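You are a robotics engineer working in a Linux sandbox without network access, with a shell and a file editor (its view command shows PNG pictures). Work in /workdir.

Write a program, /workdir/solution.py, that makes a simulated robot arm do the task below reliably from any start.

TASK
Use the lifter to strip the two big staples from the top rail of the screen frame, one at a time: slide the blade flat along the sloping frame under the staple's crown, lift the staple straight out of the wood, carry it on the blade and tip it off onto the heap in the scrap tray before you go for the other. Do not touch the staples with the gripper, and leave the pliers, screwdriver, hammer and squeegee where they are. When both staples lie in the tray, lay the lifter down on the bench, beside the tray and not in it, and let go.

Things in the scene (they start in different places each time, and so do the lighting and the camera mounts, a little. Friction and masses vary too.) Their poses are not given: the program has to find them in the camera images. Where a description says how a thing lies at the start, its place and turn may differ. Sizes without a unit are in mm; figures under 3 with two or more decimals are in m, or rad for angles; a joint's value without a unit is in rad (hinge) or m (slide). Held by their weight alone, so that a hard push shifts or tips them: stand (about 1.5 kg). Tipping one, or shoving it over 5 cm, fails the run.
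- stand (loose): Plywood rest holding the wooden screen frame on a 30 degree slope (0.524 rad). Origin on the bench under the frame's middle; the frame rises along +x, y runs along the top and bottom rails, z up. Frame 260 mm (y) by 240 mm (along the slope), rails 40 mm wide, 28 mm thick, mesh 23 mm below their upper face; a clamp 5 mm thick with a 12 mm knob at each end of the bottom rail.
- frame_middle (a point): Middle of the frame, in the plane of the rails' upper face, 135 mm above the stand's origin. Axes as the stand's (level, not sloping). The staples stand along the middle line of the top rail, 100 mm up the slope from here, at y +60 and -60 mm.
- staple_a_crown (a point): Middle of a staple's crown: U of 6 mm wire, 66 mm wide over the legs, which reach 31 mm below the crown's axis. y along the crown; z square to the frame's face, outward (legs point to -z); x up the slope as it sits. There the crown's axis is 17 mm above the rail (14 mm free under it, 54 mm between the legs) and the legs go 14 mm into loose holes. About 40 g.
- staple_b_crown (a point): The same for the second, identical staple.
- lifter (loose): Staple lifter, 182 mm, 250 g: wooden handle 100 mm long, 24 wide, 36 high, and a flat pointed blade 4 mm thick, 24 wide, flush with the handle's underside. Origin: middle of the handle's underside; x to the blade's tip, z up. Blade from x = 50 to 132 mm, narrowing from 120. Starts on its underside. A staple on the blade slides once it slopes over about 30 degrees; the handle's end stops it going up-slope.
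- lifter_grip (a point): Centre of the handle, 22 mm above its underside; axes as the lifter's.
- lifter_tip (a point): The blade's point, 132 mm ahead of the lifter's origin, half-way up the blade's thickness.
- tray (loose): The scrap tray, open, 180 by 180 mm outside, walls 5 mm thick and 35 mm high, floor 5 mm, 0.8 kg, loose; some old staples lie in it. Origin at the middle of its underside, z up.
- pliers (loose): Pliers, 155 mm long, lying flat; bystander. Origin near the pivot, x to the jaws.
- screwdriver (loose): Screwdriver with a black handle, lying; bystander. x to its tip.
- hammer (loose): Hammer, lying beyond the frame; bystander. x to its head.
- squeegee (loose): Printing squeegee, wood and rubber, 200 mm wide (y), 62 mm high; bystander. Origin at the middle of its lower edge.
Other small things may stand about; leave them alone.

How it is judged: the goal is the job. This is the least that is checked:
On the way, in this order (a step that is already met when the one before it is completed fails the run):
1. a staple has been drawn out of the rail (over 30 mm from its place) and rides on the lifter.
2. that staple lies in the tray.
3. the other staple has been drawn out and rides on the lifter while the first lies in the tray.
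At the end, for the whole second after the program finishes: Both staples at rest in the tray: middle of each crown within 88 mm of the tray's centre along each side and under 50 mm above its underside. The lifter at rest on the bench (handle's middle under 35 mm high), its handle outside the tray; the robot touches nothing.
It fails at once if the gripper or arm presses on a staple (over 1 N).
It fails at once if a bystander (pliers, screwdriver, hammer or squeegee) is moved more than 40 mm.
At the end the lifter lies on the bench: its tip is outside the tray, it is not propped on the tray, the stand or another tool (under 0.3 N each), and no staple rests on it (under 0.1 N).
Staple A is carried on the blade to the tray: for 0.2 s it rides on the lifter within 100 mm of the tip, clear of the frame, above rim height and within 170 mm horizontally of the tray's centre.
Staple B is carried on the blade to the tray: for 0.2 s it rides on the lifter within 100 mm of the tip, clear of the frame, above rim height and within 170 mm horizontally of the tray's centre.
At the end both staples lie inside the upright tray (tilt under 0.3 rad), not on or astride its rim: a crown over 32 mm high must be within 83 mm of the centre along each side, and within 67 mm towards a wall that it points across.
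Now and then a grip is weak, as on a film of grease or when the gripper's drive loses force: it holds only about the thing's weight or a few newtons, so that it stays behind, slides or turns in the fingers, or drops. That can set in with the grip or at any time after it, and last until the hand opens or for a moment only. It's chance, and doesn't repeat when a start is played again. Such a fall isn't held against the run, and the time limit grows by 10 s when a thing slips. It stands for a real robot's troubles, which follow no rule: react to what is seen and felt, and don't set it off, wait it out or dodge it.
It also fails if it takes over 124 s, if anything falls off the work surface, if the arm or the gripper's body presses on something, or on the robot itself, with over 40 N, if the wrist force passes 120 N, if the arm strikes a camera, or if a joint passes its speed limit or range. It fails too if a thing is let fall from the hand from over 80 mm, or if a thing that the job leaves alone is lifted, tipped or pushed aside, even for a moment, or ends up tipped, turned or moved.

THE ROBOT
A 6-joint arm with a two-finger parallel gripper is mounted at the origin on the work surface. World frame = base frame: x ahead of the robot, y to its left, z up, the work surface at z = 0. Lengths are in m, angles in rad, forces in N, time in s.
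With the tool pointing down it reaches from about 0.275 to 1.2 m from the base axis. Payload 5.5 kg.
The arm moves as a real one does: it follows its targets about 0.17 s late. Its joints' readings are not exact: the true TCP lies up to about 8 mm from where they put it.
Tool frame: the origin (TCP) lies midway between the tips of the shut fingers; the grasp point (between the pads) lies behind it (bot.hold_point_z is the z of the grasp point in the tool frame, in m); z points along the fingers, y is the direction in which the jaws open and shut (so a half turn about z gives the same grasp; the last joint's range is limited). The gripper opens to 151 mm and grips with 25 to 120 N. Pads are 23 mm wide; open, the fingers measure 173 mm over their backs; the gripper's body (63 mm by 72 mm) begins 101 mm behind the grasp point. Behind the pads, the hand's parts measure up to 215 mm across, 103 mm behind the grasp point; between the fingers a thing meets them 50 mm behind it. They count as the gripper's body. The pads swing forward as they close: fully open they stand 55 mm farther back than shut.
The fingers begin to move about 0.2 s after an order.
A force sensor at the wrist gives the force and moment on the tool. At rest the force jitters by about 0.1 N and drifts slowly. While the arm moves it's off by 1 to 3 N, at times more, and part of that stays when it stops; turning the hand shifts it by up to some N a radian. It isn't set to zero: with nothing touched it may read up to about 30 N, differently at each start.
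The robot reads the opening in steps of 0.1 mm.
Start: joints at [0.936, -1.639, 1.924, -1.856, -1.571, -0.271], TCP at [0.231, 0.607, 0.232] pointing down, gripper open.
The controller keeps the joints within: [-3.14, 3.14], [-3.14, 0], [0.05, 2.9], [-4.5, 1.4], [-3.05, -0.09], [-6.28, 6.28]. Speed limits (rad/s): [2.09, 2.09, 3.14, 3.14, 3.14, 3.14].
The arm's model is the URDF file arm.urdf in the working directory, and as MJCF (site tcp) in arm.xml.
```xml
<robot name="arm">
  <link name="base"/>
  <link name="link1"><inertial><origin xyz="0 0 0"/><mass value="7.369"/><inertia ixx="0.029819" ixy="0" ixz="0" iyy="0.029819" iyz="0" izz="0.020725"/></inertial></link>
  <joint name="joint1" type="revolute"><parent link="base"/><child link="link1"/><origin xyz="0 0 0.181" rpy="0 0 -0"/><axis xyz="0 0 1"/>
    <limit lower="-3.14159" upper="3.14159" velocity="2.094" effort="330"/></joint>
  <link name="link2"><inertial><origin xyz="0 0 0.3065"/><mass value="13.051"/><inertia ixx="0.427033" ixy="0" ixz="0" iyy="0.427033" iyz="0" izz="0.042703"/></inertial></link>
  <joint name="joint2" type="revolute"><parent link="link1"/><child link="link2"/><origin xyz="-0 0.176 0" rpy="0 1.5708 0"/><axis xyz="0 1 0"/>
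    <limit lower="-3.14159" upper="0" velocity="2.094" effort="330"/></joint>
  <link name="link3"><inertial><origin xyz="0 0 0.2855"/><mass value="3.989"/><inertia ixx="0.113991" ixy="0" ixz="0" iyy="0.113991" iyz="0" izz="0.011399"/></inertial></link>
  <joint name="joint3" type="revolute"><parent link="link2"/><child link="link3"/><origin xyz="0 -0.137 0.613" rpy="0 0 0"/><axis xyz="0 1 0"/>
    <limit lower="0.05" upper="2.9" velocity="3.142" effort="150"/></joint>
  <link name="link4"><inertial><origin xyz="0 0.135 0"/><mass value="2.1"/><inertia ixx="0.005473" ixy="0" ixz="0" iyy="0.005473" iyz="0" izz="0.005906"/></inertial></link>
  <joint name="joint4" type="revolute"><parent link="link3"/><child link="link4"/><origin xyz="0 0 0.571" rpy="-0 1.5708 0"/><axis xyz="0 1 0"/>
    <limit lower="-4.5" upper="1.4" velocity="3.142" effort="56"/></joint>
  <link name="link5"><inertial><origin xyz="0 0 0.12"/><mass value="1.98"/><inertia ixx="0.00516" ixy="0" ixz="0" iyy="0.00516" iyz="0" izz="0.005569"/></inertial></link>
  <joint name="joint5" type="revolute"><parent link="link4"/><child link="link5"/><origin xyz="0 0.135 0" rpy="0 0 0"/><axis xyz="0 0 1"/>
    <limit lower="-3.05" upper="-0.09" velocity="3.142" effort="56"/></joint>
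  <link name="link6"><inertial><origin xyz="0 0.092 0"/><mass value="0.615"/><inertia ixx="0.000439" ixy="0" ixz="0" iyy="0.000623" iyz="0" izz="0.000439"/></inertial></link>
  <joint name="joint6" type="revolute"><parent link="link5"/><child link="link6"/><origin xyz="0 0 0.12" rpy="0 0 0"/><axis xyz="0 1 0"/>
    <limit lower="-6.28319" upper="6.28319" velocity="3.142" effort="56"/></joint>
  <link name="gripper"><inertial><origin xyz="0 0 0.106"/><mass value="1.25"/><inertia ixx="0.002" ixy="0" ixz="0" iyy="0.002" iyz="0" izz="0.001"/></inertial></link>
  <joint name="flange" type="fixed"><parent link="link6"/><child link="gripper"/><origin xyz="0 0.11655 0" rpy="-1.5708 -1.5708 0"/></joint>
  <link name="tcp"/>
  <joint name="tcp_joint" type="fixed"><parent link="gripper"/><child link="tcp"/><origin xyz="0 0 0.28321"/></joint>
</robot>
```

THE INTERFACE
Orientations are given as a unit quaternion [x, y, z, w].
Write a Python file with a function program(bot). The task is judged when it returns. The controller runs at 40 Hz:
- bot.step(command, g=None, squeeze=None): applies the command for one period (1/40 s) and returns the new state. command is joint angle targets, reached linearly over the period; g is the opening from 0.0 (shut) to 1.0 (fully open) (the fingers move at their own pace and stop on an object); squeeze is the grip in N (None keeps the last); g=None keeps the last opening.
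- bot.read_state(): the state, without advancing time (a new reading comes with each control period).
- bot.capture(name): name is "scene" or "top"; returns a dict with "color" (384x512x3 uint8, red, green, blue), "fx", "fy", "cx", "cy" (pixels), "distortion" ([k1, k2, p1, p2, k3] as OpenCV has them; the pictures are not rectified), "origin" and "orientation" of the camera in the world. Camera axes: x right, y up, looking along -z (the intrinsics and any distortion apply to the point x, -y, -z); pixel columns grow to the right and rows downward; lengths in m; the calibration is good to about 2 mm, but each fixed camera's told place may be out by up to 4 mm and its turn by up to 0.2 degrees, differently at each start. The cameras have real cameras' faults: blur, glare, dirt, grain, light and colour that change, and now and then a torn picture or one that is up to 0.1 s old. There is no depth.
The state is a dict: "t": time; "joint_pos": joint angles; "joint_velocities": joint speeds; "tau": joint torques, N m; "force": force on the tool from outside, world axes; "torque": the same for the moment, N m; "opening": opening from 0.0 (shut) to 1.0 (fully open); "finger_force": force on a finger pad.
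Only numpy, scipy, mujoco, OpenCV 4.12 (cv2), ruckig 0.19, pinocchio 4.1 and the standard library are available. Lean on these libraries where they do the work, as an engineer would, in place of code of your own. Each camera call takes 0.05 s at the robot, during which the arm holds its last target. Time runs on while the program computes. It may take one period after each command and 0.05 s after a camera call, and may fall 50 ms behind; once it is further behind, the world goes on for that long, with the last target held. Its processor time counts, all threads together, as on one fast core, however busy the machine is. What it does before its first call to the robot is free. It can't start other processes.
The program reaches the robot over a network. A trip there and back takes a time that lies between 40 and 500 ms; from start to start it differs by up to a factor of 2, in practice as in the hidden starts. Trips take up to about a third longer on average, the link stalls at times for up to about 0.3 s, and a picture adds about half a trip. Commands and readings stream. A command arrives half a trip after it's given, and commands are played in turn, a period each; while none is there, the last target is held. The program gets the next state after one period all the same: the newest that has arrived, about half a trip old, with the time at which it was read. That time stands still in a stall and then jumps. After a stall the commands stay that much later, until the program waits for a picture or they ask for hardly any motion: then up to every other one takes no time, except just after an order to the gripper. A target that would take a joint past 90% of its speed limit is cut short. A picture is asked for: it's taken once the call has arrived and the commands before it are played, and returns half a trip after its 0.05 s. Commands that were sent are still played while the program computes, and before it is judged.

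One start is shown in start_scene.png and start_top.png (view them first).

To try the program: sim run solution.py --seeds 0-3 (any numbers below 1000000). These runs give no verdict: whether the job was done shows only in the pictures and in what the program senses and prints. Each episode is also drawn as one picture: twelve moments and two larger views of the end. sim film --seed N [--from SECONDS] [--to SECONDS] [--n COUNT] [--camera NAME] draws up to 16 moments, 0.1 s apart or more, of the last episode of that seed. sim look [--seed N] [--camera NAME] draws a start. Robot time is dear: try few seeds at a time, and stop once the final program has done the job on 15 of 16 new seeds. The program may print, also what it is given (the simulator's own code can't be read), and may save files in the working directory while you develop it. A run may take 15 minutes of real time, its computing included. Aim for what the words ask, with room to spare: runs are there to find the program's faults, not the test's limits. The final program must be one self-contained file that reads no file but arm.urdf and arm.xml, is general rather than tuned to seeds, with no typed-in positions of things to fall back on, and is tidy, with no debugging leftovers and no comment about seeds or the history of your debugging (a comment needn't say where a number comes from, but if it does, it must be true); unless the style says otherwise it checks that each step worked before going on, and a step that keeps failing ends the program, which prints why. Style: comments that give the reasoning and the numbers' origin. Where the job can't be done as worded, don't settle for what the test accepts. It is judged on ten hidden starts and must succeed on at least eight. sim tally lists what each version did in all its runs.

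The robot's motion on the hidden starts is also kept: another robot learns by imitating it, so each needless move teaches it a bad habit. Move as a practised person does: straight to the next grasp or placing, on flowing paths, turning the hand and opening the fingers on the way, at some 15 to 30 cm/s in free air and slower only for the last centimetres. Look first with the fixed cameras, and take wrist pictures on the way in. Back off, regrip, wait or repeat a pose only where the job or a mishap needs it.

View /workdir/start_scene.png

View /workdir/start_top.png

```bash
cd /workdir; ls -la; cat arm.xml; sim --help; sim run --help; sim look --help; sim film --help; nproc; python -V
```

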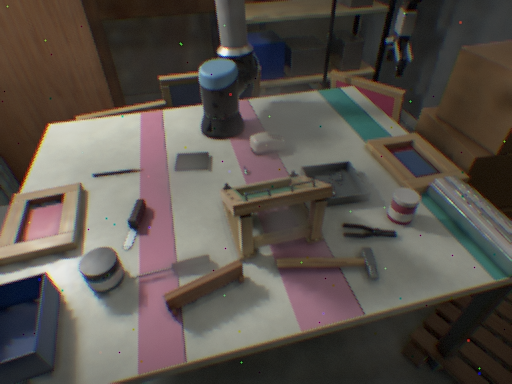

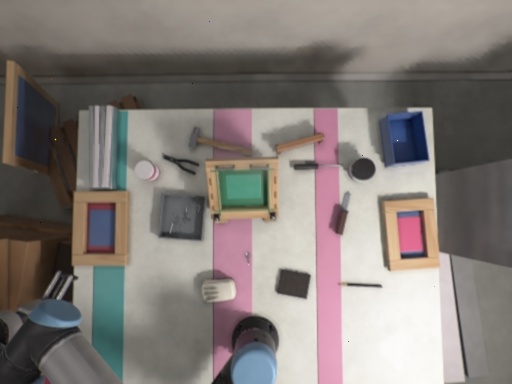

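```text
total 460
drwxr-xr-x  3 agent agent   4096 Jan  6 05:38 .
drwxr-xr-x 23 root  root    4096 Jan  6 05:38 ..
-rw-r--r--  1 agent agent   2863 Jan  1  1970 arm.urdf
-rw-r--r--  1 agent agent   1917 Jan  1  1970 arm.xml
drwxr-xr-x  2 agent agent   4096 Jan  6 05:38 pics
-rw-r--r--  1 agent agent 273670 Jan  1  1970 start_scene.png
-rw-r--r--  1 agent agent 175552 Jan  1  1970 start_top.png
<mujoco model="arm">
  <compiler angle="radian" eulerseq="XYZ"/>
  <worldbody>
    <body name="link1" pos="0 0 0.181" euler="0 0 -0">
      <joint name="joint1" axis="0 0 1" range="-3.14159 3.14159" armature="7.42"/>
      <inertial pos="0 0 0" mass="7.369" fullinertia="0.029819 0.029819 0.020725 0 0 0"/>
      <body name="link2" pos="-0 0.176 0" euler="0 1.5708 0">
        <joint name="joint2" axis="0 1 0" range="-3.14159 0" armature="7.43"/>
        <inertial pos="0 0 0.3065" mass="13.051" fullinertia="0.427033 0.427033 0.042703 0 0 0"/>
        <body name="link3" pos="0 -0.137 0.613" euler="0 0 0">
          <joint name="joint3" axis="0 1 0" range="0.05 2.9" armature="2.79"/>
          <inertial pos="0 0 0.2855" mass="3.989" fullinertia="0.113991 0.113991 0.011399 0 0 0"/>
          <body name="link4" pos="0 0 0.571" euler="-0 1.5708 0">
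            <joint name="joint4" axis="0 1 0" range="-4.5 1.4" armature="0.85"/>
            <inertial pos="0 0.135 0" mass="2.1" fullinertia="0.005473 0.005473 0.005906 0 0 0"/>
            <body name="link5" pos="0 0.135 0" euler="0 0 0">
              <joint name="joint5" axis="0 0 1" range="-3.05 -0.09" armature="0.842"/>
              <inertial pos="0 0 0.12" mass="1.98" fullinertia="0.00516 0.00516 0.005569 0 0 0"/>
              <body name="link6" pos="0 0 0.12" euler="0 0 0">
                <joint name="joint6" axis="0 1 0" range="-6.28319 6.28319" armature="0.833"/>
                <inertial pos="0 0.092 0" mass="0.615" fullinertia="0.000439 0.000623 0.000439 0 0 0"/>
                <body name="gripper" pos="0 0.11655 0" euler="-1.5708 -1.5708 0">
                  <inertial pos="0 0 0.106" mass="1.25" diaginertia="0.002 0.002 0.001"/>
                  <site name="tcp" pos="0 0 0.28321"/>
                </body>
              </body>
            </body>
          </body>
        </body>
      </body>
    </body>
  </worldbody>
</mujoco>usage: sim [-h] {run,look,film,tally} ...

positional arguments:
  {run,look,film,tally}

options:
  -h, --help            show this help message and exit
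usage: sim run [-h] [--seeds SEEDS] [--film] program

positional arguments:
  program

options:
  -h, --help     show this help message and exit
  --seeds SEEDS
  --film
usage: sim look [-h] [--seed SEED] [--camera CAMERA]

options:
  -h, --help       show this help message and exit
  --seed SEED
  --camera CAMERA
usage: sim film [-h] [--seed SEED] [--from START] [--to STOP] [--n N]
                [--camera CAMERA]

options:
  -h, --help       show this help message and exit
  --seed SEED
  --from START
  --to STOP
  --n N
  --camera CAMERA
4
Python 3.13.15
```

```bash
cd /workdir; ls pics; for s in 1 2; do sim look --seed $s; done; sim look --seed 1 --camera top; ls -la pics; sim tally; python -c "
import cv2
for n in ['start_top.png','start_scene.png']: print(cv2.imread(n).shape)"
```

```text
picture: /workdir/pics/look_1.png
picture: /workdir/pics/look_2.png
picture: /workdir/pics/look_3.png
total 728
drwxr-xr-x 2 agent agent   4096 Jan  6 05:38 .
drwxr-xr-x 3 agent agent   4096 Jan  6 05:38 ..
-rw-r--r-- 1 agent agent 272521 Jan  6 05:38 look_1.png
-rw-r--r-- 1 agent agent 278641 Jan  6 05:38 look_2.png
-rw-r--r-- 1 agent agent 179407 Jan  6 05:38 look_3.png
no runs yet
(384, 512, 3)
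(384, 512, 3)
```

```bash
cd /workdir; mkdir -p dev data; cat > dev/cap.py <<'E'
import numpy as np, pickle, time, os
def program(bot):
    s=bot.read_state(); print(s, bot.hold_point_z, [a for a in dir(bot) if not a.startswith('_')])
    out=[]
    for i in range(4):
        for n in ('top','scene'):
            c=bot.capture(n); c=dict(c); c['name']=n; out.append(c)
            if i==0: print({k:v for k,v in c.items() if k!='color'})
        print(bot.read_state()['t'])
    k=len(os.listdir('/workdir/data'))
    pickle.dump(out,open(f'/workdir/data/cap_{k}.pkl','wb'))
    print('saved',k)
E
sim run dev/cap.py --seeds 0-1; ls data
```

```text
seed 0: ran (4.29 s)
  peaks (forces smoothed over 0.04 s; joint_speed as a share of its limit): {'wrist_N': 0.04, 'joint_speed': 0.0}
  printed:
    {'t': 0.0, 'joint_pos': array([ 0.93599851, -1.63870064,  1.92420269, -1.85629949, -1.57080056,
           -0.27100387]), 'joint_velocities': array([ 4.58881570e-04,  2.66314809e-05, -4.22952566e-04, -1.03557353e-03,
           -1.91511976e-04, -5.75562013e-04]), 'tau': array([-1.92871952e-03, -4.07239301e+01, -4.70343562e+01, -4.50947445e+00,
           -7.29195135e-03,  1.36539944e-03]), 'force': array([ 2.61740413,  4.82802113, -8.07400923]), 'torque': array([ 0.11974429, -0.15332034, -0.05167213]), 'finger_force': 0.0, 'opening': 1.0} -0.018 ['IKError', 'capture', 'hold_point_z', 'read_state', 'step']
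    {'fx': 313.44800000000004, 'fy': 313.03200000000004, 'cx': 255.484, 'cy': 190.44400000000002, 'distortion': array([-0.05131,  0.06301, -0.00028,  0.00131, -0.0217 ]), 'origin': array([ 0.50494367, -0.01583969,  1.27097978]), 'orientation': array([-0.03156884,  0.03331948,  0.70841561, -0.70430146]), 'name': 'top'}
    {'fx': 330.88, 'fy': 330.88, 'cx': 255.5, 'cy': 191.5, 'distortion': array([-0.,  0.,  0.,  0.,  0.]), 'origin': array([ 1.25747472, -0.17476635,  0.7589659 ]), 'orientation': array([0.31716314, 0.24415552, 0.56303381, 0.72304118]), 'name': 'scene'}
    0.6083
    1.375
    2.15
    2.8917
    saved 1
seed 1: ran (4.18 s)
  peaks (forces smoothed over 0.04 s; joint_speed as a share of its limit): {'wrist_N': 0.04, 'joint_speed': 0.0}
  printed:
    {'t': 0.0, 'joint_pos': array([ 0.93600034, -1.63869896,  1.92420014, -1.85630131, -1.57080005,
           -0.27099902]), 'joint_velocities': array([ 1.85214596e-05,  3.37054647e-04, -3.29031345e-04, -7.97047262e-04,
            1.03387276e-03, -1.99286806e-05]), 'tau': array([-1.14722430e-03, -4.07286558e+01, -4.70325725e+01, -4.50893926e+00,
           -3.30962563e-03,  3.27984900e-03]), 'force': array([ 0.6629908 , -4.74716557, -2.08589047]), 'torque': array([-0.04107181,  0.02522118, -0.05271144]), 'finger_force': 0.0, 'opening': 1.0} -0.018 ['IKError', 'capture', 'hold_point_z', 'read_state', 'step']
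    {'fx': 313.44800000000004, 'fy': 313.03200000000004, 'cx': 255.484, 'cy': 190.44400000000002, 'distortion': array([-0.05131,  0.06301, -0.00028,  0.00131, -0.0217 ]), 'origin': array([ 0.4899112 , -0.00602211,  1.29362716]), 'orientation': array([-0.0359302 ,  0.03562109,  0.71331394, -0.69901601]), 'name': 'top'}
    {'fx': 330.88, 'fy': 330.88, 'cx': 255.5, 'cy': 191.5, 'distortion': array([-0.,  0.,  0.,  0.,  0.]), 'origin': array([ 1.25940291, -0.19676431,  0.72250675]), 'orientation': array([0.33553005, 0.24592485, 0.54453444, 0.72830131]), 'name': 'scene'}
    0.6
    1.3583
    2.0667
    2.7667
    saved 0
2 run
cap_0.pkl
cap_1.pkl
```

```bash
cd /workdir; cat > dev/cap.py <<'E'
import numpy as np, pickle, time, os
def program(bot):
    out=[]
    for i in range(3):
        for n in ('top','scene'):
            c=bot.capture(n); c=dict(c); c['name']=n; out.append(c)
    k=int(abs(out[0]['origin'][0])*1e6)
    pickle.dump(out,open(f'/workdir/data/c_{k}.pkl','wb'))
    print('saved',k)
E
sim run dev/cap.py --seeds 2-11 | grep -E "seed|saved" | paste - - | tee /tmp/map.txt
mv data/cap_1.pkl data/s0.pkl; mv data/cap_0.pkl data/s1.pkl
awk '{gsub(":","",$2); print "mv data/c_"$NF".pkl data/s"$2".pkl"}' /tmp/map.txt | sh; ls data
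cat > dev/view.py <<'E'
import pickle,cv2,numpy as np
T=[];S=[]
for s in range(12):
    d=pickle.load(open(f'data/s{s}.pkl','rb'))
    T.append(d[0]['color'][60:360,60:460,::-1]);S.append(d[1]['color'][60:360,60:460,::-1])
for n,L in(('T',T),('S',S)):
    cv2.imwrite(f'pics/{n}.png',np.vstack([np.hstack(L[i:i+4]) for i in (0,4,8)]))
E
python dev/view.py
```

View /workdir/pics/T.png

View /workdir/pics/S.png

```text
seed 2: ran (4.19 s)	    saved 499587
seed 3: ran (3.21 s)	    saved 512849
seed 4: ran (3.72 s)	    saved 490557
seed 5: ran (3.44 s)	    saved 498826
seed 6: ran (4.67 s)	    saved 526877
seed 7: ran (3.41 s)	    saved 487210
seed 8: ran (3.28 s)	    saved 520869
seed 9: ran (3.7 s)	    saved 497972
seed 10: ran (3.33 s)	    saved 525527
seed 11: ran (3.47 s)	    saved 496925
s0.pkl
s1.pkl
s10.pkl
s11.pkl
s2.pkl
s3.pkl
s4.pkl
s5.pkl
s6.pkl
s7.pkl
s8.pkl
s9.pkl
```

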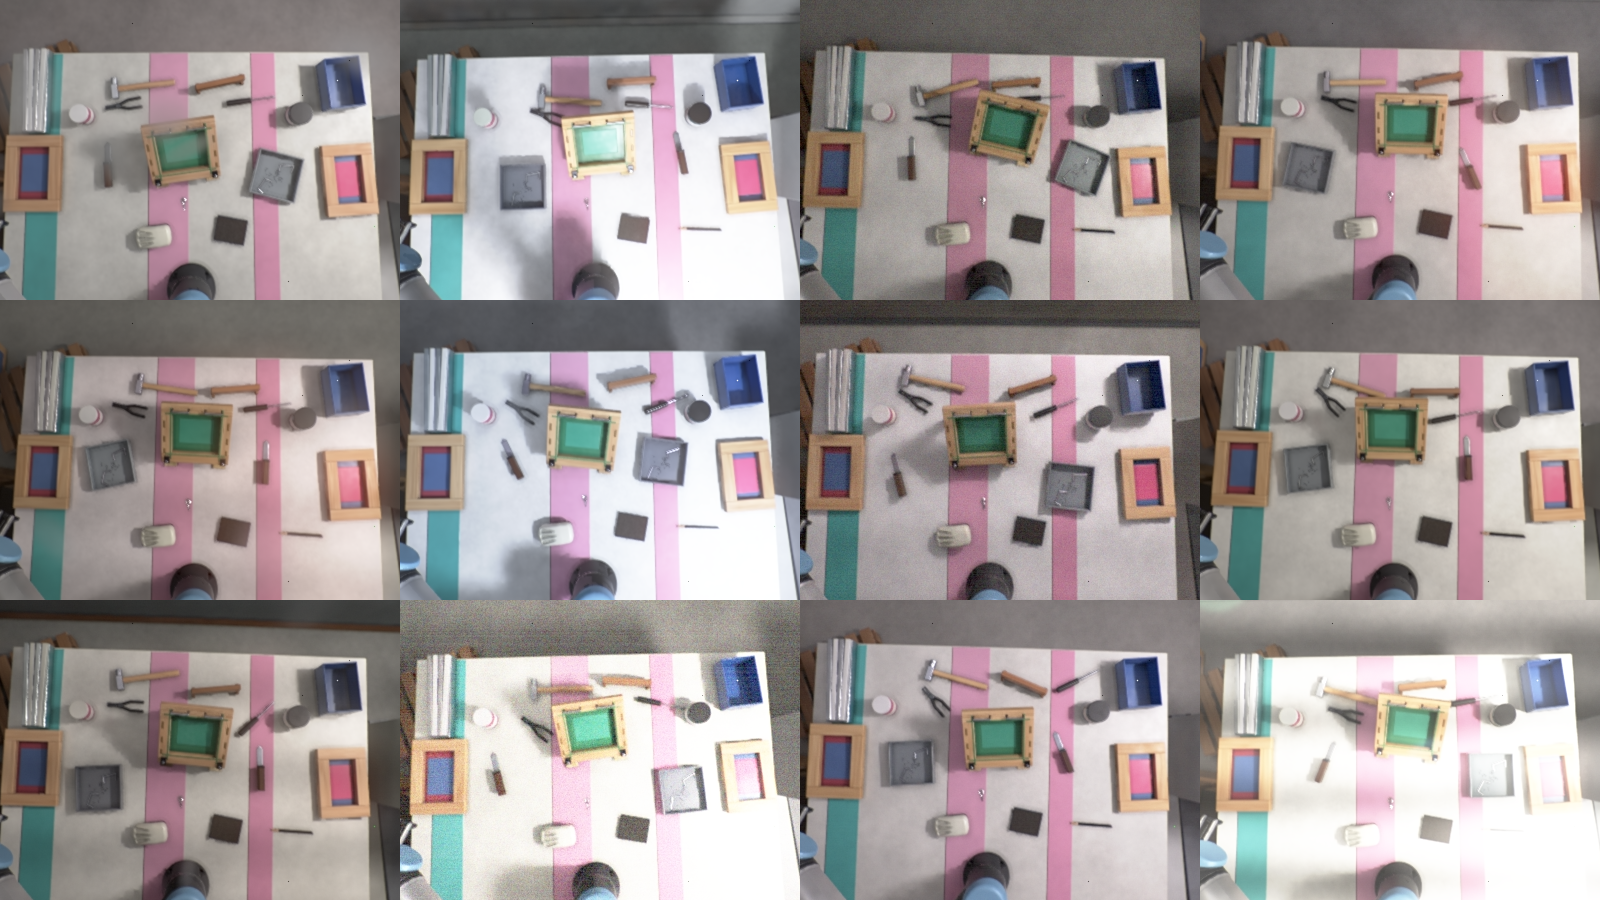

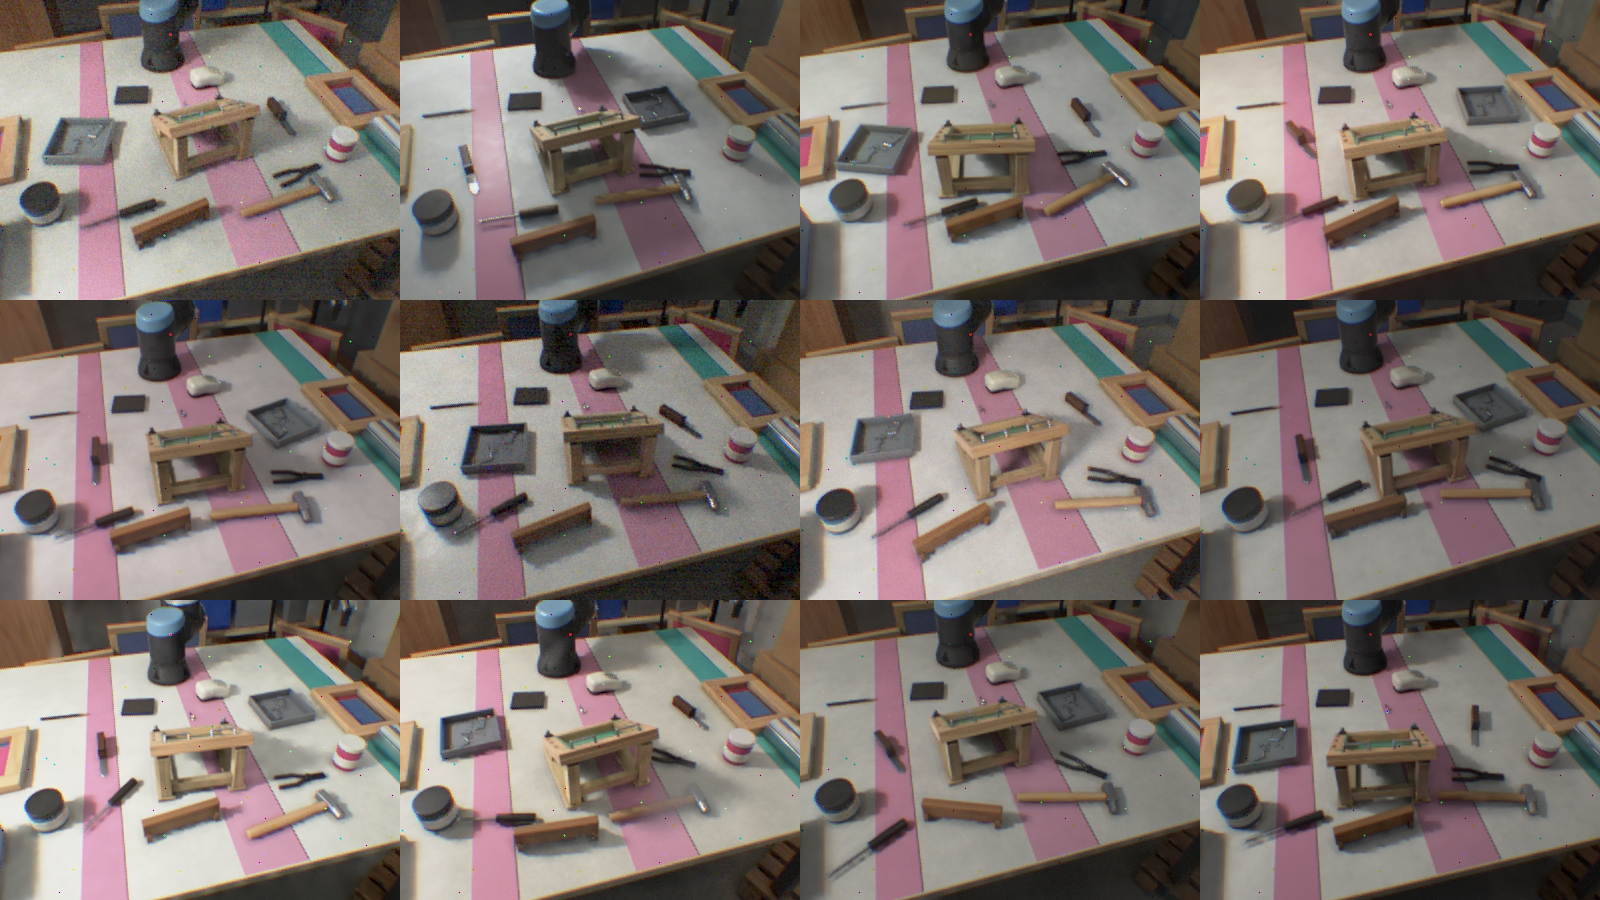

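```bash
cd /workdir; cat > dev/zoom.py <<'E'
import pickle,cv2,numpy as np,sys
rows=[]
for s in map(int,sys.argv[1:]):
    d=pickle.load(open(f'data/s{s}.pkl','rb'))
    t=np.mean([c['color'] for c in d if c['name']=='top'],0).astype(np.uint8)[140:270,120:390,::-1]
    sc=np.mean([c['color'] for c in d if c['name']=='scene'],0).astype(np.uint8)[135:265,100:400,::-1]
    rows.append(cv2.resize(np.hstack([t,sc]),None,fx=3.4,fy=3.4,interpolation=cv2.INTER_CUBIC))
cv2.imwrite('pics/z.png',np.vstack(rows))
E
python dev/zoom.py 3 8 11
```

View /workdir/pics/z.png

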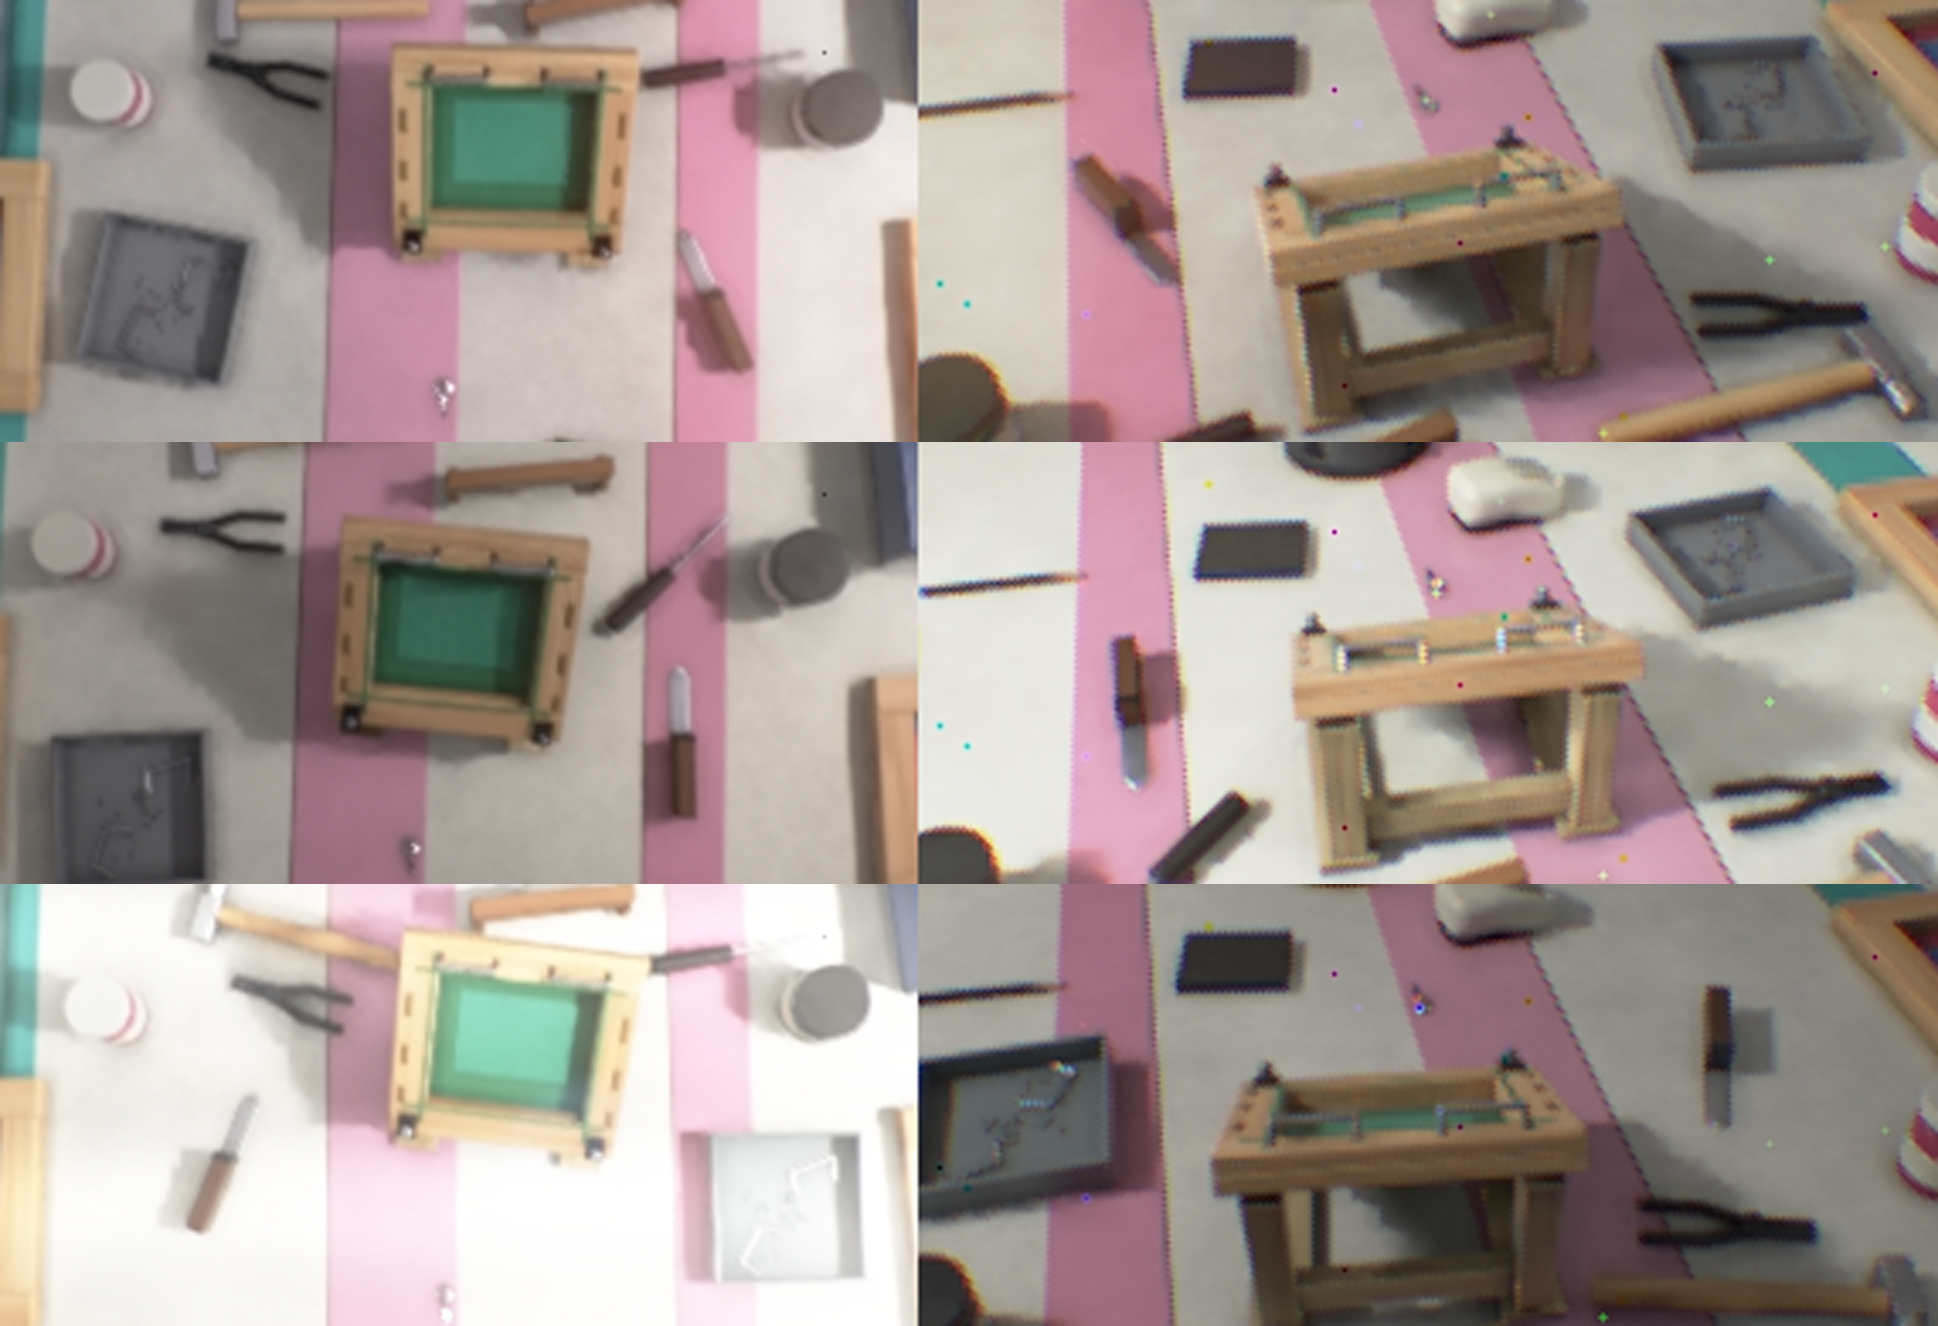

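```bash
cd /workdir; cat > dev/vis.py <<'E'
import cv2
import numpy as np
from scipy.spatial.transform import Rotation as Rot
cv2.setNumThreads(1)

SLOPE = 0.524

def pose(p=(0, 0, 0), yaw=0.0, pitch=0.0, roll=0.0):
    """4x4 transform(s); pitch > 0 dips the x axis. Arguments may be arrays."""
    p = np.asarray(p, float)
    shape = np.broadcast(p[..., 0], yaw, pitch, roll).shape
    T = np.zeros(shape + (4, 4))
    cy, sy, cp, sp, cr, sr = np.cos(yaw), np.sin(yaw), np.cos(pitch), np.sin(pitch), np.cos(roll), np.sin(roll)
    T[..., 0, 0], T[..., 0, 1], T[..., 0, 2] = cy * cp, cy * sp * sr - sy * cr, cy * sp * cr + sy * sr
    T[..., 1, 0], T[..., 1, 1], T[..., 1, 2] = sy * cp, sy * sp * sr + cy * cr, sy * sp * cr - cy * sr
    T[..., 2, 0], T[..., 2, 1], T[..., 2, 2] = -sp, cp * sr, cp * cr
    T[..., :3, 3] = p
    T[..., 3, 3] = 1
    return T

def apply(T, pts):
    return np.asarray(pts, float) @ np.swapaxes(T[..., :3, :3], -1, -2) + (T[..., None, :3, 3] if np.ndim(pts) > 1 else T[..., :3, 3])

class View:
    def __init__(self, shot):
        self.R = Rot.from_quat(shot["orientation"]).as_matrix() * [1, -1, -1]
        self.eye = np.array(shot["origin"], float)
        self.f = np.array([shot["fx"], shot["fy"]])
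        self.c = np.array([shot["cx"], shot["cy"]])
        self.k = np.array(shot["distortion"], float)
        raw = np.ascontiguousarray(shot["color"])
        med = cv2.medianBlur(raw, 3)
        self.raw = raw
        img = np.where(cv2.absdiff(raw, med).max(2, keepdims=True) > 70, med, raw).astype(np.float32)
        self.img = cv2.GaussianBlur(img, (0, 0), 0.6)
        bench = self.at(grid(0.3, 0.9, -0.45, 0.45, 0.02, 0.0).reshape(-1, 3))
        lum = bench.sum(1)
        self.img /= np.median(bench[lum >= np.median(lum)], 0)

    def project(self, pts):
        q = (pts - self.eye) @ self.R
        x, y = q[..., 0] / q[..., 2], q[..., 1] / q[..., 2]
        k1, k2, p1, p2, k3 = self.k
        r2 = x * x + y * y
        g = 1 + r2 * (k1 + r2 * (k2 + r2 * k3))
        return np.stack([x * g + 2 * p1 * x * y + p2 * (r2 + 2 * x * x), y * g + p1 * (r2 + 2 * y * y) + 2 * p2 * x * y], -1) * self.f + self.c

    def sample(self, uv, img=None):
        img = self.img if img is None else img
        m = np.atleast_2d(uv.reshape(-1, uv.shape[-2], 2)).astype(np.float32)
        return cv2.remap(img, m, None, cv2.INTER_LINEAR, borderMode=cv2.BORDER_REPLICATE).reshape(uv.shape[:-1] + img.shape[2:])

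    def at(self, pts, img=None):
        return self.sample(self.project(pts), img)

def grid(x0, x1, y0, y1, step, z):
    x, y = np.meshgrid(np.arange(x0, x1, step), np.arange(y0, y1, step), indexing="ij")
    return np.stack([x, y, np.full_like(x, z)], -1)

def box_edges(lo, hi):
    """(start, end, normals of the two faces that meet there)"""
    out = []
    E = np.eye(3)
    for a in range(3):
        b, c = (a + 1) % 3, (a + 2) % 3
        for sb in (0, 1):
            for sc in (0, 1):
                p = np.zeros(3); p[b] = (lo, hi)[sb][b]; p[c] = (lo, hi)[sc][c]
                out.append((p + E[a] * lo[a], p + E[a] * hi[a], E[b] * (2 * sb - 1), E[c] * (2 * sc - 1)))
    return out

def loop_edges(corners, normal=(0, 0, 1)):
    c = np.array(corners, float); n = np.array(normal, float)
    return [(c[i], c[(i + 1) % len(c)], n, n) for i in range(len(c))]

def rect(hx, hy, z):
    return loop_edges([(hx, hy, z), (-hx, hy, z), (-hx, -hy, z), (hx, -hy, z)])

FRAME = box_edges((-0.12, -0.13, -0.028), (0.12, 0.13, 0)) + rect(0.08, 0.09, 0)
TRAY = box_edges((-0.09, -0.09, 0), (0.09, 0.09, 0.035))

def pieces(edges, T, view, length=8.0):
    """visible edges cut into pieces of about `length` pixels"""
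    eye = apply(np.linalg.inv(T), view.eye)
    out = []
    for a, b, n1, n2 in edges:
        d = eye - (a + b) / 2
        if max(d @ n1, d @ n2) <= 0: continue
        px = np.linalg.norm(np.subtract(*view.project(apply(T, [a, b]))))
        if px < 3: continue
        t = np.linspace(0.7 / px, 1 - 0.7 / px, max(1, round(px / length)) + 1)[:, None]
        p = a + t * (b - a)
        out += zip(p[:-1], p[1:])
    return np.array(out)

ALONG = np.array([0.125, 0.375, 0.625, 0.875])[:, None]
def edge_score(view, segs, Ts, reach):
    uv = view.project(apply(Ts, segs.reshape(-1, 3))).reshape(len(Ts), -1, 2, 1, 2)
    a, d = uv[:, :, 0], uv[:, :, 1] - uv[:, :, 0]
    L = np.linalg.norm(d, axis=-1, keepdims=True)
    n = d[..., ::-1] * [reach, -reach] / L
    p = a + ALONG * d
    diff = view.sample((p + n).reshape(len(Ts), -1, 2)) - view.sample((p - n).reshape(len(Ts), -1, 2))
    diff = diff.reshape(len(Ts), -1, 4, 3).mean(2)
    lum = diff.mean(-1, keepdims=True)
    diff = lum + 2 * (diff - lum)
    return (np.sqrt(np.linalg.norm(diff, axis=-1) + 0.02) * L[0, :, 0, 0]).sum(1) / L[0].sum()

def maximise(score, x0, spread, rounds=8, n=64, seed=0):
    """cross-entropy search"""
    rng = np.random.default_rng(seed)
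    x, C = np.array(x0, float), np.diag(np.square(spread))
    for i in range(rounds):
        z = rng.standard_normal((n // 2, len(x))) @ np.linalg.cholesky(C).T
        X = np.vstack([x, x + z, x - z])
        s = score(X, i / (rounds - 1))
        best = X[np.argsort(-s)[:n // 6]]
        w = np.log(len(best) + 0.5) - np.log(np.arange(1, len(best) + 1)); w /= w.sum()
        d = best - x
        C = 0.2 * C + 0.6 * (d.T * w) @ d
        x = w @ best
    return x, score(x[None], 1.0)[0]

def flat(X, z=0.0):
    X = np.asarray(X)
    return pose(np.stack([X[..., 0], X[..., 1], np.full(X.shape[:-1], z)], -1), X[..., 2])

FACE = pose((0, 0, 0.135), pitch=-SLOPE)

def fit_edges(views, edges, place, x0, spread, **kw):
    segs = [pieces(edges, place(np.array(x0)), v) for v in views]
    return maximise(lambda X, u: sum(edge_score(v, s, place(X), 2.0 - 1.2 * u) for v, s in zip(views, segs)) / len(views), x0, spread, **kw)

BENCH = (0.2, 1.0, -0.62, 0.62)
def plan_view(view, z, step):
    g = grid(*BENCH, step, z)
    return g, view.at(g)

def peaks(score, n, radius):
    score = score.copy()
    for _ in range(n):
        i, j = np.unravel_index(np.argmax(score), score.shape)
        yield i, j
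        cv2.circle(score, (int(j), int(i)), radius, -1e9, -1)

def match(feature, hx, hy, rim, step, yaws):
    """Best contrast between a turned rectangle and the band around it"""
    r = int((np.hypot(hx, hy) + rim) / step) + 1
    x, y = np.mgrid[-r:r + 1, -r:r + 1] * step
    out = []
    for a in yaws:
        d = np.maximum(abs(x * np.cos(a) + y * np.sin(a)) - hx, abs(y * np.cos(a) - x * np.sin(a)) - hy)
        inside, band = d < 0, (d > 0) & (d < rim)
        out.append(cv2.filter2D(feature, -1, (inside / inside.sum() - band / band.sum()).astype(np.float32)))
    out = np.array(out)
    return out.max(0), yaws[out.argmax(0)]

def find_stand(top, side):
    g, c = plan_view(top, 0.115, 0.008)
    green = (c[..., 1] - np.maximum(c[..., 0], c[..., 2])) / (c.mean(-1) + 0.1)
    warm = (c[..., 0] - c[..., 2]) / (c.mean(-1) + 0.1)
    s, yaw = match(np.clip(green, 0, 0.15) - np.clip(warm, 0, 0.15), 0.07, 0.09, 0.03, 0.008, np.arange(-np.pi / 2, np.pi / 2, np.pi / 18))
    i, j = next(peaks(s, 1, 1))
    place = lambda X: flat(X) @ FACE
    x, sc = fit_edges([top, side], FRAME, place, [*g[i, j, :2], yaw[i, j]], [0.012, 0.008, 0.08], n=96)
    per = [fit_edges([v], FRAME, place, x, [0.004, 0.004, 0.015]) for v in (top, side)]
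    return x, sc, per

def find_tray(top, side):
    g, c = plan_view(top, 0.02, 0.008)
    lum = c.mean(-1)
    colour = (c.max(-1) - c.min(-1)) / (lum + 0.05)
    dark = np.clip(-np.log(lum + 0.02), 0, 0.7) * np.clip((0.4 - colour) / 0.15, 0, 1)
    s, yaw = match(dark, 0.09, 0.09, 0.025, 0.008, np.arange(-np.pi / 4, np.pi / 4, np.pi / 24))
    res = []
    for i, j in peaks(s, 2, 15):
        x, sc = fit_edges([top, side], TRAY, flat, [*g[i, j, :2], yaw[i, j]], [0.008, 0.008, 0.06])
        res.append((sc, s[i, j], x))
    return res

def draw(img, view, edges, T, z, off, col=(255, 0, 0)):
    for a, b in pieces(edges, T, view, 1000):
        p = (view.project(apply(T, [a, b])) - off + 0.5) * z - 0.5
        cv2.line(img, tuple((p[0] * 16).astype(int)), tuple((p[1] * 16).astype(int)), col, 1, cv2.LINE_AA, 4)

def crop(view, P, half, z, items=()):
    off = np.round(view.project(np.array(P))).astype(int) - half
    im = cv2.getRectSubPix(view.raw, (2 * half + 1, 2 * half + 1), tuple(map(float, off + half)))
    im = cv2.resize(im, None, fx=z, fy=z, interpolation=cv2.INTER_CUBIC)
    for it in items: draw(im, view, it[0], it[1], z, off, *it[2:])
    return im[..., ::-1]
E
cat > dev/t1.py <<'E'
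import sys,pickle,time; sys.path.insert(0,'dev')
from vis import *
np.set_printoptions(precision=4,suppress=True,linewidth=200)
ims=[]
for s in range(12):
    d=pickle.load(open(f'data/s{s}.pkl','rb'))
    for k in (0,2):
        t0=time.process_time()
        top,side=View(d[k]),View(d[k+1])
        x,sc,per=find_stand(top,side); t1=time.process_time()
        tr=find_tray(top,side)
        print(s,x,round(sc,2),(per[0][0]-per[1][0])*1000,'|',[(round(a,2),round(float(b),2),c) for a,b,c in tr],round(t1-t0,2),round(time.process_time()-t1,2))
    if s<6: ims.append(np.vstack([crop(v,[x[0],x[1],.13],64,3,[(FRAME,flat(p[0])@FACE)]) for v,p in zip((top,side),per)]+[crop(v,[*tr[0][2][:2],0],64,3,[(TRAY,flat(tr[0][2]))]) for v in (top,side)]))
cv2.imwrite('pics/z.png',np.hstack(ims[:5]))
E
python dev/t1.py | sed 's/np.float64//g;s/array//g'
```

View /workdir/pics/z.png

```text
0 [0.5192 0.0289 0.1384] 0.44 [11.8595 -1.1908 -9.5028] | [((0.37), 0.43, ([ 0.1844, -0.156 , -0.0204])), ((0.35), 0.24, ([ 0.8152, -0.5415, -1.2777]))] 0.15 0.05
0 [0.5189 0.0298 0.1375] 0.43 [12.2258 -1.7781 -7.693 ] | [((0.37), 0.43, ([ 0.1844, -0.1562, -0.0192])), ((0.35), 0.24, ([ 0.8171, -0.5422, -1.318 ]))] 0.11 0.05
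1 [ 0.555  -0.0203  0.0709] 0.48 [-6.8756  8.0948 -0.0679] | [((0.49), 0.38, ([0.4048, 0.2888, 0.0171])), ((0.34), 0.35, ([ 0.1808, -0.1738, -0.2867]))] 0.11 0.05
1 [ 0.555  -0.0202  0.0707] 0.48 [-6.9497  8.0271 -0.8631] | [((0.5), 0.39, ([0.405 , 0.2888, 0.0162])), ((0.33), 0.35, ([ 0.1817, -0.172 , -0.3551]))] 0.11 0.05
2 [ 0.6176 -0.0592 -0.2113] 0.48 [ 7.5733 -3.466  11.0225] | [((0.4), 0.43, ([ 0.1862, -0.1508, -0.0281])), ((0.35), 0.3, ([ 0.7194,  0.1536, -0.1774]))] 0.11 0.05
2 [ 0.6176 -0.0596 -0.2098] 0.48 [ 7.5662 -3.6248 12.2976] | [((0.4), 0.43, ([ 0.186 , -0.1508, -0.0247])), ((0.35), 0.29, ([ 0.7187,  0.154 , -0.1735]))] 0.11 0.05
3 [ 0.6108 -0.0447 -0.0046] 0.49 [  0.0263  -4.5618 -14.3207] | [((0.37), 0.43, ([ 0.1777, -0.1653, -0.1987])), ((0.48), 0.31, ([ 0.4399,  0.3654, -0.1774]))] 0.11 0.05
3 [ 0.6108 -0.0447 -0.0056] 0.49 [  0.2876  -4.2763 -19.5031] | [((0.3), 0.43, ([ 0.1821, -0.1287, -0.9862])), ((0.48), 0.31, ([ 0.44  ,  0.3654, -0.1758]))] 0.11 0.05
4 [ 0.5961  0.0012 -0.037 ] 0.46 [ 4.3706 -3.8341 -2.0459] | [((0.29), 0.38, ([ 0.1749, -0.127 , -0.9144])), ((0.25), 0.25, ([1.0286, 0.4244, 0.0069]))] 0.1 0.05
4 [ 0.596   0.0014 -0.0377] 0.47 [ 4.491  -3.9114 -2.0728] | [((0.3), 0.39, ([ 0.1746, -0.1303, -0.9121])), ((0.25), 0.25, ([1.0288, 0.4282, 0.0018]))] 0.1 0.05
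5 [ 0.5676  0.0347 -0.1169] 0.53 [ -1.7828   1.1537 -11.4157] | [((0.31), 0.41, ([ 0.1771, -0.133 , -0.8937])), ((0.51), 0.26, ([ 0.4836, -0.2882, -0.1475]))] 0.1 0.05
5 [ 0.5676  0.0348 -0.119 ] 0.53 [-1.7798  1.2137 -9.2243] | [((0.32), 0.41, ([ 0.1734, -0.1367, -0.752 ])), ((0.51), 0.26, ([ 0.4834, -0.288 , -0.1548]))] 0.1 0.05
6 [0.5916 0.0326 0.0724] 0.47 [-1.9715 -2.5828  4.048 ] | [((0.31), 0.38, ([ 0.1736, -0.1439, -0.7468])), ((0.47), 0.27, ([ 0.4024, -0.3168, -0.0936]))] 0.11 0.05
6 [0.5915 0.0326 0.0721] 0.47 [-2.0379 -2.426   4.7564] | [((0.31), 0.38, ([ 0.1721, -0.1451, -0.7208])), ((0.48), 0.28, ([ 0.4024, -0.317 , -0.0894]))] 0.1 0.05
7 [0.6053 0.0237 0.0049] 0.45 [ 4.9    -4.5322 -8.9133] | [((0.33), 0.41, ([ 0.1731, -0.1453, -1.4102])), ((0.47), 0.29, ([0.4553, 0.362 , 0.1602]))] 0.1 0.05
7 [0.6053 0.0237 0.0054] 0.45 [ 5.0327 -4.4749 -8.5354] | [((0.33), 0.41, ([ 0.1727, -0.1446, -1.4082])), ((0.47), 0.29, ([0.4553, 0.3621, 0.16  ]))] 0.1 0.04
8 [ 0.5869 -0.0182 -0.0703] 0.46 [-1.6278 -4.4977  2.1802] | [((0.33), 0.41, ([ 0.1852, -0.1679, -0.4186])), ((0.46), 0.38, ([0.3805, 0.3544, 0.0765]))] 0.1 0.04
8 [ 0.5868 -0.0181 -0.0688] 0.46 [-1.6092 -4.7921  2.111 ] | [((0.37), 0.4, ([ 0.1799, -0.1716, -0.2655])), ((0.46), 0.36, ([0.3803, 0.3544, 0.0764]))] 0.1 0.05
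9 [0.6096 0.002  0.133 ] 0.49 [ 6.7343 -0.8373 -3.3046] | [((0.36), 0.42, ([ 0.1825, -0.1682, -0.2103])), ((0.26), 0.26, ([ 1.0466,  0.3604, -1.2056]))] 0.1 0.05
9 [0.6093 0.0018 0.1321] 0.49 [ 6.9734 -0.9517 -3.8749] | [((0.32), 0.42, ([ 0.1783, -0.167 , -0.3853])), ((0.24), 0.25, ([ 1.0235,  0.3739, -0.6408]))] 0.11 0.05
10 [ 0.5538 -0.033   0.0658] 0.48 [ -1.3798  -3.568  -12.4089] | [((0.37), 0.42, ([ 0.1808, -0.1709, -0.2476])), ((0.45), 0.25, ([0.4556, 0.3249, 0.0931]))] 0.11 0.05
10 [ 0.5538 -0.0329  0.0672] 0.48 [ -1.5538  -3.8897 -10.0145] | [((0.38), 0.42, ([ 0.1814, -0.1684, -0.2401])), ((0.45), 0.25, ([0.4555, 0.3248, 0.0923]))] 0.1 0.04
11 [ 0.6184 -0.0543 -0.1317] 0.49 [0.9418 0.7493 4.9432] | [((0.25), 0.27, ([ 1.0328,  0.4448, -0.1499])), ((0.34), 0.27, ([ 0.6871,  0.1725, -0.0917]))] 0.1 0.05
11 [ 0.6182 -0.0544 -0.13  ] 0.48 [ 0.0841  0.7788 11.2065] | [((0.28), 0.33, ([ 0.175, -0.133, -0.878])), ((0.25), 0.23, ([ 1.0426,  0.4251, -0.2504]))] 0.1 0.05
```

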